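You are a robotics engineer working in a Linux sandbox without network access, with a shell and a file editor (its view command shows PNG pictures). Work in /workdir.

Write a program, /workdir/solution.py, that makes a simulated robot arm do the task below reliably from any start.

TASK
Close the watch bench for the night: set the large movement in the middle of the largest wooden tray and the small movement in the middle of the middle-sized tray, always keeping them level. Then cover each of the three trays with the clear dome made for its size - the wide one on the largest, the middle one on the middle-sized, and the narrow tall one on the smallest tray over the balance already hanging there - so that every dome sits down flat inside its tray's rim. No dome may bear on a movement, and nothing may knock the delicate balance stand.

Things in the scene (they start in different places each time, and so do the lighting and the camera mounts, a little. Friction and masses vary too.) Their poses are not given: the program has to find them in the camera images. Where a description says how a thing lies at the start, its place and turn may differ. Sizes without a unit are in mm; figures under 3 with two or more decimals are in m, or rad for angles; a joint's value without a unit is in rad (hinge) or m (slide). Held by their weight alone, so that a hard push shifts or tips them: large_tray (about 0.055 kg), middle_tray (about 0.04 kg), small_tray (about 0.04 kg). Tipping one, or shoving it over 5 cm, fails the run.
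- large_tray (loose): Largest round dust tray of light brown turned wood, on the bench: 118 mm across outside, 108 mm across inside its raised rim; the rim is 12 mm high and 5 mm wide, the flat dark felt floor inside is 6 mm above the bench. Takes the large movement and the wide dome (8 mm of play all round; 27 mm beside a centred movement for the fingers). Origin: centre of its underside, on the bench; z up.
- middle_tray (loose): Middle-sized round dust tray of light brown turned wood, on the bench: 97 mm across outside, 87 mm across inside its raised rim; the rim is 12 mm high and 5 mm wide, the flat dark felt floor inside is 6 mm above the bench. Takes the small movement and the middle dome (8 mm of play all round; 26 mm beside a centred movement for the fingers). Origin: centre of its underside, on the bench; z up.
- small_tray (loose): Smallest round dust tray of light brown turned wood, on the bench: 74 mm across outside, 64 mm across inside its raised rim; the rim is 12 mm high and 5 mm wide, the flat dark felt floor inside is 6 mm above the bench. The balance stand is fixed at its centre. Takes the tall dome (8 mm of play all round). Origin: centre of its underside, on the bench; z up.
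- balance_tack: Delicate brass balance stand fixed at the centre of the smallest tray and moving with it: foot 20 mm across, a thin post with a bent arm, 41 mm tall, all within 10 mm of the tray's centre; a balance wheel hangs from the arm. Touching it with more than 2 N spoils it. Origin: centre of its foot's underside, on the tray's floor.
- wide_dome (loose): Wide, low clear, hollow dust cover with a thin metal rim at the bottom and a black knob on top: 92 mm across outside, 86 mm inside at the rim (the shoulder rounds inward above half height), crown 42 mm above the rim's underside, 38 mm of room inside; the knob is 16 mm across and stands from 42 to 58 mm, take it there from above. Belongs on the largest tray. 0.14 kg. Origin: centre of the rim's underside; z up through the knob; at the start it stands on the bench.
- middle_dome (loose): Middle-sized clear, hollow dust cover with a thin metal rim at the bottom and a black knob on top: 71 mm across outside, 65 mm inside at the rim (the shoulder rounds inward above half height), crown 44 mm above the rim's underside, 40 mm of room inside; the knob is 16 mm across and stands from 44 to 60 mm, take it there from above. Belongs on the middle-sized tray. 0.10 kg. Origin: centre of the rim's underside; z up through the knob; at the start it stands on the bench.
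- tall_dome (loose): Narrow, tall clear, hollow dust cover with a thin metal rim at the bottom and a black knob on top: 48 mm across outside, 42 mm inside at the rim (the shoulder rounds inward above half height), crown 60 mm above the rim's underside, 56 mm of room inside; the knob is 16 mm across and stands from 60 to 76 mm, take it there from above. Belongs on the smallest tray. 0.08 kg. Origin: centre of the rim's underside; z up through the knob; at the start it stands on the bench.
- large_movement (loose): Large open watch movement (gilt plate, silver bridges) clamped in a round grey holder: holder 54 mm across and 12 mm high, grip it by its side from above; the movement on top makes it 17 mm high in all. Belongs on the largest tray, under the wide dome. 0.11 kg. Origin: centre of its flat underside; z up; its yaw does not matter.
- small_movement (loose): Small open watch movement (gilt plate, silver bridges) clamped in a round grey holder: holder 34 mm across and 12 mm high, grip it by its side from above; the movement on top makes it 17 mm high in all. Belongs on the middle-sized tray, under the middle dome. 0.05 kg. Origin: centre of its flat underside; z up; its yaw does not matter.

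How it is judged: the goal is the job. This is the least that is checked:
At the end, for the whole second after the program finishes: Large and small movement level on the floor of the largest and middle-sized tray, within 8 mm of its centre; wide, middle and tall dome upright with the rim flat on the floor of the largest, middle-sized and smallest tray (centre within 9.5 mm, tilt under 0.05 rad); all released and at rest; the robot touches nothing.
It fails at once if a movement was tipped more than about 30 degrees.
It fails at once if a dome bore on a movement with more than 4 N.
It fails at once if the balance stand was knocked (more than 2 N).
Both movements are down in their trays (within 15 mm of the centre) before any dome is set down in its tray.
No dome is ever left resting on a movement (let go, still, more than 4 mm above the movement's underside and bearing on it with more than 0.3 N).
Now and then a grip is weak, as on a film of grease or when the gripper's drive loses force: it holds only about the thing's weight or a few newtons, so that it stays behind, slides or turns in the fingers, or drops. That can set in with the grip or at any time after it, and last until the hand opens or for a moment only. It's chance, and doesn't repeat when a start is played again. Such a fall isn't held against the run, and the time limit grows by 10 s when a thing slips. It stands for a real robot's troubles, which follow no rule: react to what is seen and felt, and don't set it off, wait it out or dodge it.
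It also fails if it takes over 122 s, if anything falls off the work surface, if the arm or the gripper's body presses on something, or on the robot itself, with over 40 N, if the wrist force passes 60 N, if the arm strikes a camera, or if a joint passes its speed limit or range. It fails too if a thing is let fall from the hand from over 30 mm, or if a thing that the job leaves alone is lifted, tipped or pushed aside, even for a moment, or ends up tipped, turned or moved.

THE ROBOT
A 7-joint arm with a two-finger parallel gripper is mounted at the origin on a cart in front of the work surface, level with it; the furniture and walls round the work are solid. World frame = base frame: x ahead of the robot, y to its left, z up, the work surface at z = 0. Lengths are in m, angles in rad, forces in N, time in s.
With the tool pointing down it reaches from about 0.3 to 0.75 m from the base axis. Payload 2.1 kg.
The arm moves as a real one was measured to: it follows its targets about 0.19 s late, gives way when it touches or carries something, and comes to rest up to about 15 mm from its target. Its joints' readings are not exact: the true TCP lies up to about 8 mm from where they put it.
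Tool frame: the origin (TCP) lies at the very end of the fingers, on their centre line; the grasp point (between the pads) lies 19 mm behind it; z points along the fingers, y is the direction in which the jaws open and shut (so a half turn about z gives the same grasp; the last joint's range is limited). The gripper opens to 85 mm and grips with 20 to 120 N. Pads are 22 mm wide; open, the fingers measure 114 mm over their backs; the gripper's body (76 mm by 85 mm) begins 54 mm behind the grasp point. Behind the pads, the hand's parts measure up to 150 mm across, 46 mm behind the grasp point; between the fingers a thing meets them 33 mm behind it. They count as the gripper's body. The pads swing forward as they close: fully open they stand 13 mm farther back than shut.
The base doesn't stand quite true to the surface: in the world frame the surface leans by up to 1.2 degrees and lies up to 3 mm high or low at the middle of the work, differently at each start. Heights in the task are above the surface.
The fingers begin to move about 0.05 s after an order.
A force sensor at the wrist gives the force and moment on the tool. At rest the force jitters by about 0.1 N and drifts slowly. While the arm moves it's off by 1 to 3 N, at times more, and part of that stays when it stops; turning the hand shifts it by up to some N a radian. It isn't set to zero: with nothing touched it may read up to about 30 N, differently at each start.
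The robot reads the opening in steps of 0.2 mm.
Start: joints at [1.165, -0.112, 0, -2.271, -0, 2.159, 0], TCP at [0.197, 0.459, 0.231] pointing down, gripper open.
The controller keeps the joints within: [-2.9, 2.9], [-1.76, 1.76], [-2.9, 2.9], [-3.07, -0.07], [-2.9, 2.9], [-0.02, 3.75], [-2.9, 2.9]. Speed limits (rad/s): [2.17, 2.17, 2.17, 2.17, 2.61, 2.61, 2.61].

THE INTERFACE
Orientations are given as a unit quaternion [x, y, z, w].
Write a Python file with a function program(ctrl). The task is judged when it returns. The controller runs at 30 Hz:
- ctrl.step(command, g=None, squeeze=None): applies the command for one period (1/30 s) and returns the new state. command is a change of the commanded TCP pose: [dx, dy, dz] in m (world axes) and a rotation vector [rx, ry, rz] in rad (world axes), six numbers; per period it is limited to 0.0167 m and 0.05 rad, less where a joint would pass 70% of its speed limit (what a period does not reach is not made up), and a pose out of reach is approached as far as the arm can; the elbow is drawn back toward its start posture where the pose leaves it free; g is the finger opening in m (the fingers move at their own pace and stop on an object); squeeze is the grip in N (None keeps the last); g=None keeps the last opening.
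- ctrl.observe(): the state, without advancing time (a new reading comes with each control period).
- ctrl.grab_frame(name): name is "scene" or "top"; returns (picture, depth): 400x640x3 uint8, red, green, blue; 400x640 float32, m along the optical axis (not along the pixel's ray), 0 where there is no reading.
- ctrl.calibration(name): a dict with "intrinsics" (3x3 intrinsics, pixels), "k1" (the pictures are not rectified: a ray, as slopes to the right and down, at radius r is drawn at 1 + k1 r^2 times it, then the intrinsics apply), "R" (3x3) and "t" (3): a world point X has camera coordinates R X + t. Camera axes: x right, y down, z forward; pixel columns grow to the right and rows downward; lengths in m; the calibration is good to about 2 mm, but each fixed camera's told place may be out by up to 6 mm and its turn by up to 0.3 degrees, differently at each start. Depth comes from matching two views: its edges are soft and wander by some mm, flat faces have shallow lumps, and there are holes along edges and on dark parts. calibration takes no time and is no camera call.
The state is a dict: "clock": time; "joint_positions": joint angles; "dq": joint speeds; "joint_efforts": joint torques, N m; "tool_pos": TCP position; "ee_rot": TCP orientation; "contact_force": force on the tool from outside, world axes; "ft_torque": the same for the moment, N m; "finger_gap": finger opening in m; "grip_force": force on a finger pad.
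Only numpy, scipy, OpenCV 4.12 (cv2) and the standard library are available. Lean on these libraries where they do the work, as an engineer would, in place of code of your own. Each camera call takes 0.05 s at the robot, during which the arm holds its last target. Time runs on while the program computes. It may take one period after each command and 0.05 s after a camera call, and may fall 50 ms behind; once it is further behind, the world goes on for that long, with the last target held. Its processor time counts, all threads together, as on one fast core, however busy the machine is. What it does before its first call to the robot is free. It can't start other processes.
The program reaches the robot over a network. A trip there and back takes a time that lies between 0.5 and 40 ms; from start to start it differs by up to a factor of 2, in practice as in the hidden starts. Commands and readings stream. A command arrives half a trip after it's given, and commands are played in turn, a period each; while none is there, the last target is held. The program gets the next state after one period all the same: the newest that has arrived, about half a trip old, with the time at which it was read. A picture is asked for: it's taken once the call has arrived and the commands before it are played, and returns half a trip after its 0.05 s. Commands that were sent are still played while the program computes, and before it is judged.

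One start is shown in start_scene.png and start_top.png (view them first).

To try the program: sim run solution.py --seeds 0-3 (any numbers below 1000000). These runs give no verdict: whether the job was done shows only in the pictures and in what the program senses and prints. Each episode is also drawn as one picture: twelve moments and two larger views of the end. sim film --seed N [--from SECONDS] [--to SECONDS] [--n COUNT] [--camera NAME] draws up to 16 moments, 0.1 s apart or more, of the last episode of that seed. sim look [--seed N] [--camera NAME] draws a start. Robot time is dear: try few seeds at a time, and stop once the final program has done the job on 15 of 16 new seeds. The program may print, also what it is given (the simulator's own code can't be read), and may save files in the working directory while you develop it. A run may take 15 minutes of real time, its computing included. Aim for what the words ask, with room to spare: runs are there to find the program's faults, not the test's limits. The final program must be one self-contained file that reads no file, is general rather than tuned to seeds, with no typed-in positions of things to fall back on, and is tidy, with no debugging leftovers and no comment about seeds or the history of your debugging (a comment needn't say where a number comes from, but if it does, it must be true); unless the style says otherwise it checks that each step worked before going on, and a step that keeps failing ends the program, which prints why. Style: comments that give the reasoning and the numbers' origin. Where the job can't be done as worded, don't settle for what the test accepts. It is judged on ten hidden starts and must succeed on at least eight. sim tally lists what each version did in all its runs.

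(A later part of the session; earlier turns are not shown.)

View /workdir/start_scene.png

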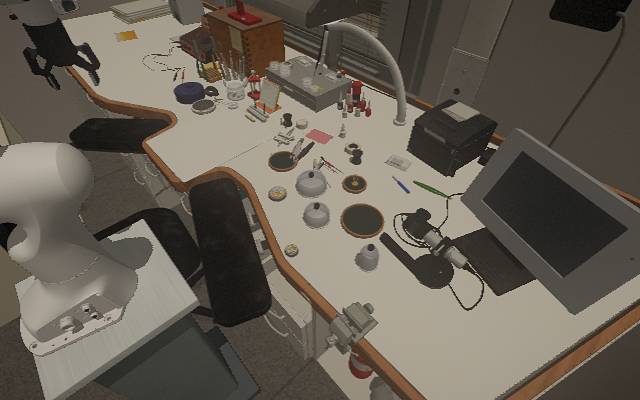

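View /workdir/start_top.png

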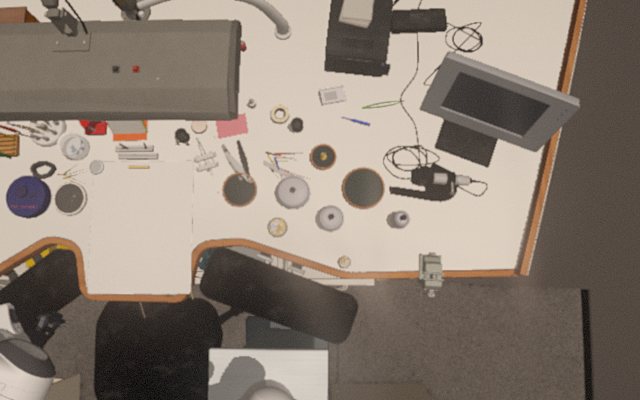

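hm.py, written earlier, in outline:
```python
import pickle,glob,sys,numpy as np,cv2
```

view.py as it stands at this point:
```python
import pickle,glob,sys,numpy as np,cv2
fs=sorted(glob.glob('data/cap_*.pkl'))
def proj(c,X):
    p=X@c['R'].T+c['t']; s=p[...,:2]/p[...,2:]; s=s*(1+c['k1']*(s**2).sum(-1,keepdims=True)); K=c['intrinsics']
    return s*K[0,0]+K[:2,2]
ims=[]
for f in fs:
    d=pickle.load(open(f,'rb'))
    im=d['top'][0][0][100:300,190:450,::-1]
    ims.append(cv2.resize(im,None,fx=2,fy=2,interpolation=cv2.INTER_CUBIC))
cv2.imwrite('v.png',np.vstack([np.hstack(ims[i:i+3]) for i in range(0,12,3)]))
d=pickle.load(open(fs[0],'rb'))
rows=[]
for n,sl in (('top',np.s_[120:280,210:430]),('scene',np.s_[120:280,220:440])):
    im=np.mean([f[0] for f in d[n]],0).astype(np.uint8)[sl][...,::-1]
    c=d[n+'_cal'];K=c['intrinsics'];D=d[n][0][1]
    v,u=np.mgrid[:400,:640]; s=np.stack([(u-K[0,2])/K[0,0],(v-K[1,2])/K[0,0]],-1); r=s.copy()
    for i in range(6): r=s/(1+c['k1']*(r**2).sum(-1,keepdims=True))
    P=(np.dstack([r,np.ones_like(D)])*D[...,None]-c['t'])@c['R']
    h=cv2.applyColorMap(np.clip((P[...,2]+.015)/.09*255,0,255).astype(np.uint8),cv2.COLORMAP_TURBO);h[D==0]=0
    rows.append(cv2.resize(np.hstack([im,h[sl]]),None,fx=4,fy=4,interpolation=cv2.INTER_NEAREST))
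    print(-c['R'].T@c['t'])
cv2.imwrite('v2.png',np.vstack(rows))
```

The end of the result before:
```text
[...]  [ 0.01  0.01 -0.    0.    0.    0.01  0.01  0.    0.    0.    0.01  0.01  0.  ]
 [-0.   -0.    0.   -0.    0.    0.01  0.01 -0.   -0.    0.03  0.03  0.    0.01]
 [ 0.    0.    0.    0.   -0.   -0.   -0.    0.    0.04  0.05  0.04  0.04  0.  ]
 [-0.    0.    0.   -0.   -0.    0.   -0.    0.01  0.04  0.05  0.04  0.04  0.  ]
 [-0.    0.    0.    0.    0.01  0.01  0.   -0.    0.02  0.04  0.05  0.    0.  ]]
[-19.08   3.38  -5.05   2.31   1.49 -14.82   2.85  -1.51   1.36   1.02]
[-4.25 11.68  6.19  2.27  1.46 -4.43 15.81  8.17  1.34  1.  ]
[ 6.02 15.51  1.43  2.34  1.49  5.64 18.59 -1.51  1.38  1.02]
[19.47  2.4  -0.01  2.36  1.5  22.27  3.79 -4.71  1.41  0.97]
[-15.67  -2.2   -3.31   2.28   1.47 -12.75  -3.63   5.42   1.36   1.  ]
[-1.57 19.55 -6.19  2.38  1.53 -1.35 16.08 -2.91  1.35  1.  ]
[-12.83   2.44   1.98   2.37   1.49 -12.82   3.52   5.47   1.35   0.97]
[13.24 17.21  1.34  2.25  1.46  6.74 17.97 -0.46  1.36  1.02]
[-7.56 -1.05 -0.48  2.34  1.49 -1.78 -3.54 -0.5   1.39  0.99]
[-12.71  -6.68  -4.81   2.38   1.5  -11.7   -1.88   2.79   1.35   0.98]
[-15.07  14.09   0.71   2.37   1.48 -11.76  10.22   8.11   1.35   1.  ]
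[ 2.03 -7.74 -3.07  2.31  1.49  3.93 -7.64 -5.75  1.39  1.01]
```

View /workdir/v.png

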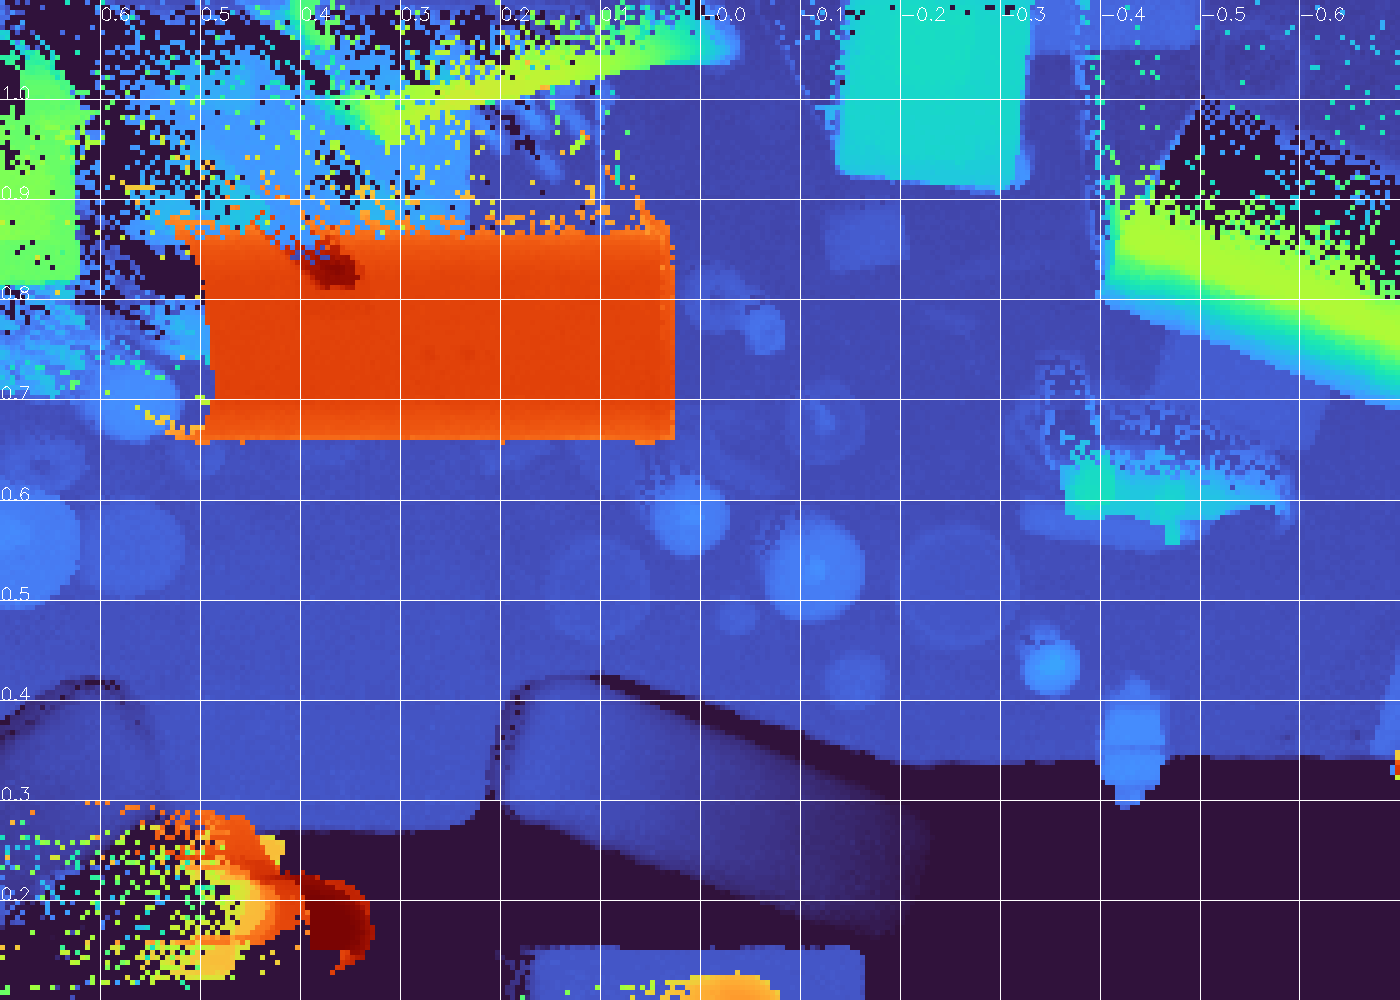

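```bash
cd /workdir; cat > exp1.py <<'E'
import numpy as np, pickle, time
from scipy.spatial.transform import Rotation as Ro
def program(ctrl):
    s=ctrl.observe(); log=[]; shots=[]
    cal={n:ctrl.calibration(n) for n in('top','scene')}
    first={n:[ctrl.grab_frame(n) for _ in range(3)] for n in cal}
    cam=-cal['scene']['R'].T@cal['scene']['t']
    st={'p':s['tool_pos'].copy(),'R':Ro.from_quat(s['ee_rot'])}
    def step(p,R,g=None):
        s=ctrl.step(np.r_[p-st['p'],(R*st['R'].inv()).as_rotvec()],g); st['p']=p.copy();st['R']=R
        log.append(np.r_[s['clock'],p,s['tool_pos'],(Ro.from_quat(s['ee_rot'])*R.inv()).as_rotvec(),s['contact_force'],s['ft_torque'],s['finger_gap'],s['grip_force'],s['joint_positions']]);return s
    def move(p,yaw,T,g=None,wait=20):
        R=Ro.from_euler('z',yaw)*Ro.from_euler('x',np.pi);p0=st['p'].copy();R0=st['R'];w=(R*R0.inv()).as_rotvec();n=int(T*30)
        for i in range(1,n+1):
            u=i/n;u=u**3*(10-15*u+6*u*u);s=step(p0+u*(np.array(p)-p0),Ro.from_rotvec(w*u)*R0,g)
        for i in range(wait):s=step(st['p'],R,g)
        return s
    def shot():
        shots.append((ctrl.observe(),[ctrl.grab_frame('scene') for _ in range(2)],ctrl.grab_frame('top')))
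    yw=lambda p:np.arctan2(p[1]-cam[1],p[0]-cam[0])
    for k,p in enumerate([(.5,.1,.11),(.45,-.1,.11),(.68,-.15,.11),(.44,-.33,.11)]):
        move(p,yw(p),2 if k==0 else 1.4,.085);shot()
        move(p,yw(p),.1,.035,15);shot()
        move(p,yw(p),.1,0.0,15);shot()
        if k==1:
            for d in ([.002,0,0],[.004,0,0],[.004,.002,0],[.004,.004,0],[0,0,0]): move(np.add(p,d),yw(p),.1,None,14)
            move(p,yw(p)-1.57,1.3,.035);shot()
    p=(.45,.27,.11);move(p,yw(p),2.3)
    s=move((.45,.27,.035),yw(p),.8);f0=s['contact_force'][2]
    for i in range(120):
        s=step(st['p']-[0,0,.0007],st['R'])
        if s['contact_force'][2]-f0>6:break
    for i in range(15):step(st['p'],st['R'])
    shot()
    move(p,yw(p),.8)
    pickle.dump(dict(log=np.array(log),shots=shots,cal=cal,first=first),open('/workdir/data/exp1_%d.pkl'%(time.time()*1000),'wb'))
E
time sim run exp1.py --seeds 0-1
cat > plot.py <<'E'
import numpy as np,cv2
def plot(t,panels,fn,W=1800,H=230):
    ims=[]
    for name,Y in panels:
        Y=np.asarray(Y).reshape(len(t),-1);im=np.full((H,W,3),255,np.uint8);lo,hi=np.nanmin(Y),np.nanmax(Y)+1e-9
        X=(t-t[0])/(t[-1]-t[0])*(W-60)+55
        for v in np.linspace(lo,hi,6):
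            y=int(H-12-(v-lo)/(hi-lo)*(H-30));cv2.line(im,(55,y),(W,y),(220,)*3);cv2.putText(im,'%.3g'%v,(0,y),0,.4,(0,0,0))
        for s in range(int(t[0])+1,int(t[-1])+1):
            x=int((s-t[0])/(t[-1]-t[0])*(W-60)+55);cv2.line(im,(x,0),(x,H),(220,)*3);cv2.putText(im,str(s),(x,H-2),0,.35,(0,0,0))
        for k in range(Y.shape[1]):
            cv2.polylines(im,[np.c_[X,H-12-(Y[:,k]-lo)/(hi-lo)*(H-30)].astype(np.int32)],False,[(0,0,220),(0,160,0),(220,0,0),(0,0,0)][k%4],1,cv2.LINE_AA)
        cv2.putText(im,name,(70,14),0,.55,(0,0,0));ims.append(im)
    cv2.imwrite(fn,np.vstack(ims))
E
cat > a1.py <<'E'
import pickle,glob,numpy as np,cv2
from plot import plot
from hm import cloud
fs=sorted(glob.glob('data/exp1*'))
for k,f in enumerate(fs):
    d=pickle.load(open(f,'rb'));L=d['log']
    plot(L[:,0],[('cmd',L[:,1:4]),('err mm',np.clip(1000*(L[:,4:7]-L[:,1:4]),-20,20)),('rot',np.clip(L[:,7:10],-.04,.04)),('F',L[:,10:13]-L[0,10:13]),('T',L[:,13:16]-L[0,13:16]),('gap',L[:,16])],'p%d.png'%k)
c=d['cal']['scene'];ims=[]
for s,fr,_ in d['shots']:
    p=c['R']@s['tool_pos']+c['t'];u,v=(p[:2]/p[2]*c['intrinsics'][0,0]+c['intrinsics'][:2,2]);U,V=int(u),int(v)
    sl=np.s_[V-60:V+20,U-45:U+35];im=(255*(fr[0][0][...,::-1]/255.)**.7).astype(np.uint8)
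    D=fr[0][1];h=cv2.applyColorMap(np.clip((D-p[2]+.13)/.2*255,0,255).astype(np.uint8),cv2.COLORMAP_TURBO);h[D==0]=0
    a=cv2.resize(np.vstack([im[sl],h[sl]]),None,fx=4,fy=4,interpolation=0);cv2.circle(a,(int((u-U+45.5)*4),int((v-V+60.5)*4)),3,(0,0,255));ims.append(a)
ims.append(ims[0]*0)
cv2.imwrite('v.png',np.vstack([np.hstack(ims[i:i+5]) for i in(0,5,10)]))
E
python3 a1.py; ls pics
```

View /workdir/v.png

View /workdir/p0.png

View /workdir/p1.png

```text
seed 0: stopped at 30.09 s: the program stopped with an error, or used up its computing time (30.09 s)
  peaks (forces smoothed over 0.04 s; joint_speed as a share of its limit): {'wrist_N': 10.13, 'joint_speed': 0.57}
  printed:
    Traceback (most recent call last):
      File "/workdir/exp1.py", line 36, in program
        pickle.dump(dict(log=np.array(log),shots=shots,cal=cal,first=first),open('/workdir/data/exp1_%d.pkl'%(time.time()*1000),'wb'))
        ~~~~~~~~~~~^^^^^^^^^^^^^^^^^^^^^^^^^^^^^^^^^^^^^^^^^^^^^^^^^^^^^^^^^^^^^^^^^^^^^^^^^^^^^^^^^^^^^^^^^^^^^^^^^^^^^^^^^^^^^^^^^^^
    OSError: [Errno 27] File too large
seed 1: stopped at 29.82 s: the program stopped with an error, or used up its computing time (29.82 s)
  peaks (forces smoothed over 0.04 s; joint_speed as a share of its limit): {'wrist_N': 9.93, 'joint_speed': 0.57}
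  printed:
    Traceback (most recent call last):
      File "/workdir/exp1.py", line 36, in program
        pickle.dump(dict(log=np.array(log),shots=shots,cal=cal,first=first),open('/workdir/data/exp1_%d.pkl'%(time.time()*1000),'wb'))
        ~~~~~~~~~~~^^^^^^^^^^^^^^^^^^^^^^^^^^^^^^^^^^^^^^^^^^^^^^^^^^^^^^^^^^^^^^^^^^^^^^^^^^^^^^^^^^^^^^^^^^^^^^^^^^^^^^^^^^^^^^^^^^^
    OSError: [Errno 27] File too large
seed 0 drawn, picture: /workdir/pics/film_14_0.png
seed 1 drawn, picture: /workdir/pics/film_14_1.png
2 run
film_14_0.png
film_14_1.png

real	4m44.131s
user	0m0.082s
sys	0m0.033s
Traceback (most recent call last):
  File "/workdir/a1.py", line 6, in <module>
    d=pickle.load(open(f,'rb'));L=d['log']
_pickle.UnpicklingError: pickle data was truncated
```

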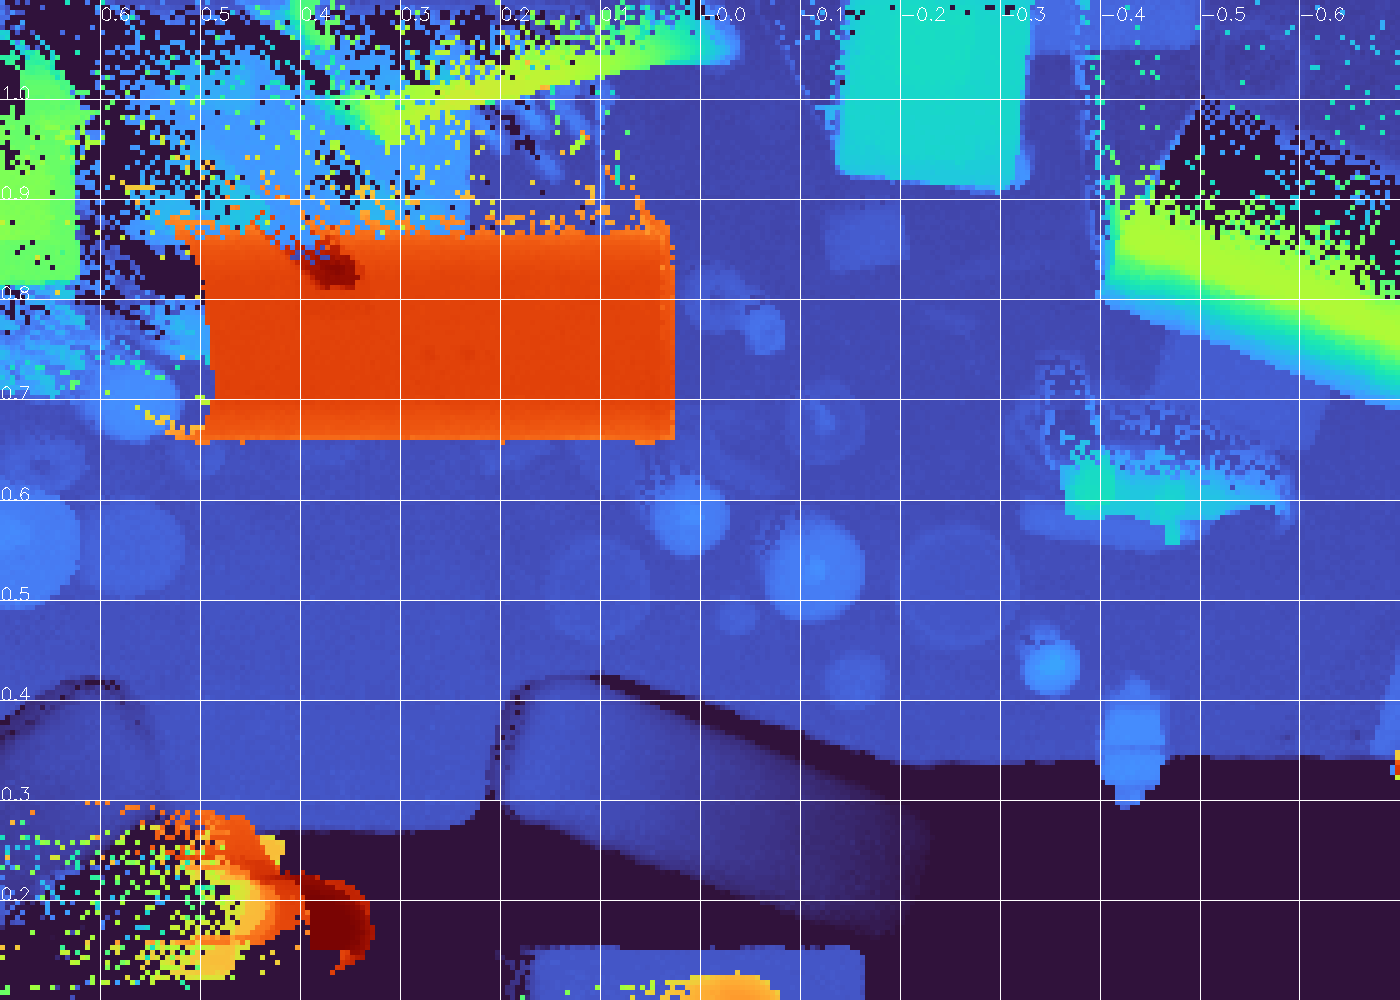

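```text
The path /workdir/p0.png does not exist. Please provide a valid path.
```

```text
The path /workdir/p1.png does not exist. Please provide a valid path.
```

```bash
cd /workdir; ls -la data/exp1*; cat > salv.py <<'E'
import pickle,glob,numpy as np
caps=[pickle.load(open(f,'rb')) for f in sorted(glob.glob('data/cap_*'))[:2]]
for k,f in enumerate(sorted(glob.glob('data/exp1*'))):
    u=pickle._Unpickler(open(f,'rb'))
    try:u.load()
    except Exception as e:print(e)
    L=[x for x in u.metastack[1] if isinstance(x,np.ndarray)][0]
    shots=[x for x in u.metastack[2] if isinstance(x,tuple) and len(x)==3 and isinstance(x[0],dict)]
    c=min(caps,key=lambda c:np.abs(c['s']['contact_force']-L[0,10:13]).sum())
    print(L.shape,len(shots))
    pickle.dump(dict(log=L,shots=shots,cal={n:c[n+'_cal'] for n in('top','scene')},first={n:c[n] for n in('top','scene')}),open('data/e1_%d.pkl'%k,'wb'))
E
python3 salv.py; sed -i "s/exp1\*/e1_*/; s/^ims.append(ims\[0\]\*0)/ims+=[ims[0]*0]*(15-len(ims))/" a1.py; python3 a1.py
```

View /workdir/v.png

View /workdir/p0.png

View /workdir/p1.png

View /workdir/pics/film_14_0.png

```text
-rw-r--r-- 1 agent agent 67108864 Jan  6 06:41 data/exp1_1799217665775.pkl
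-rw-r--r-- 1 agent agent 67108864 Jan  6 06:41 data/exp1_1799217679475.pkl

(791, 25) 12

(800, 25) 12
```

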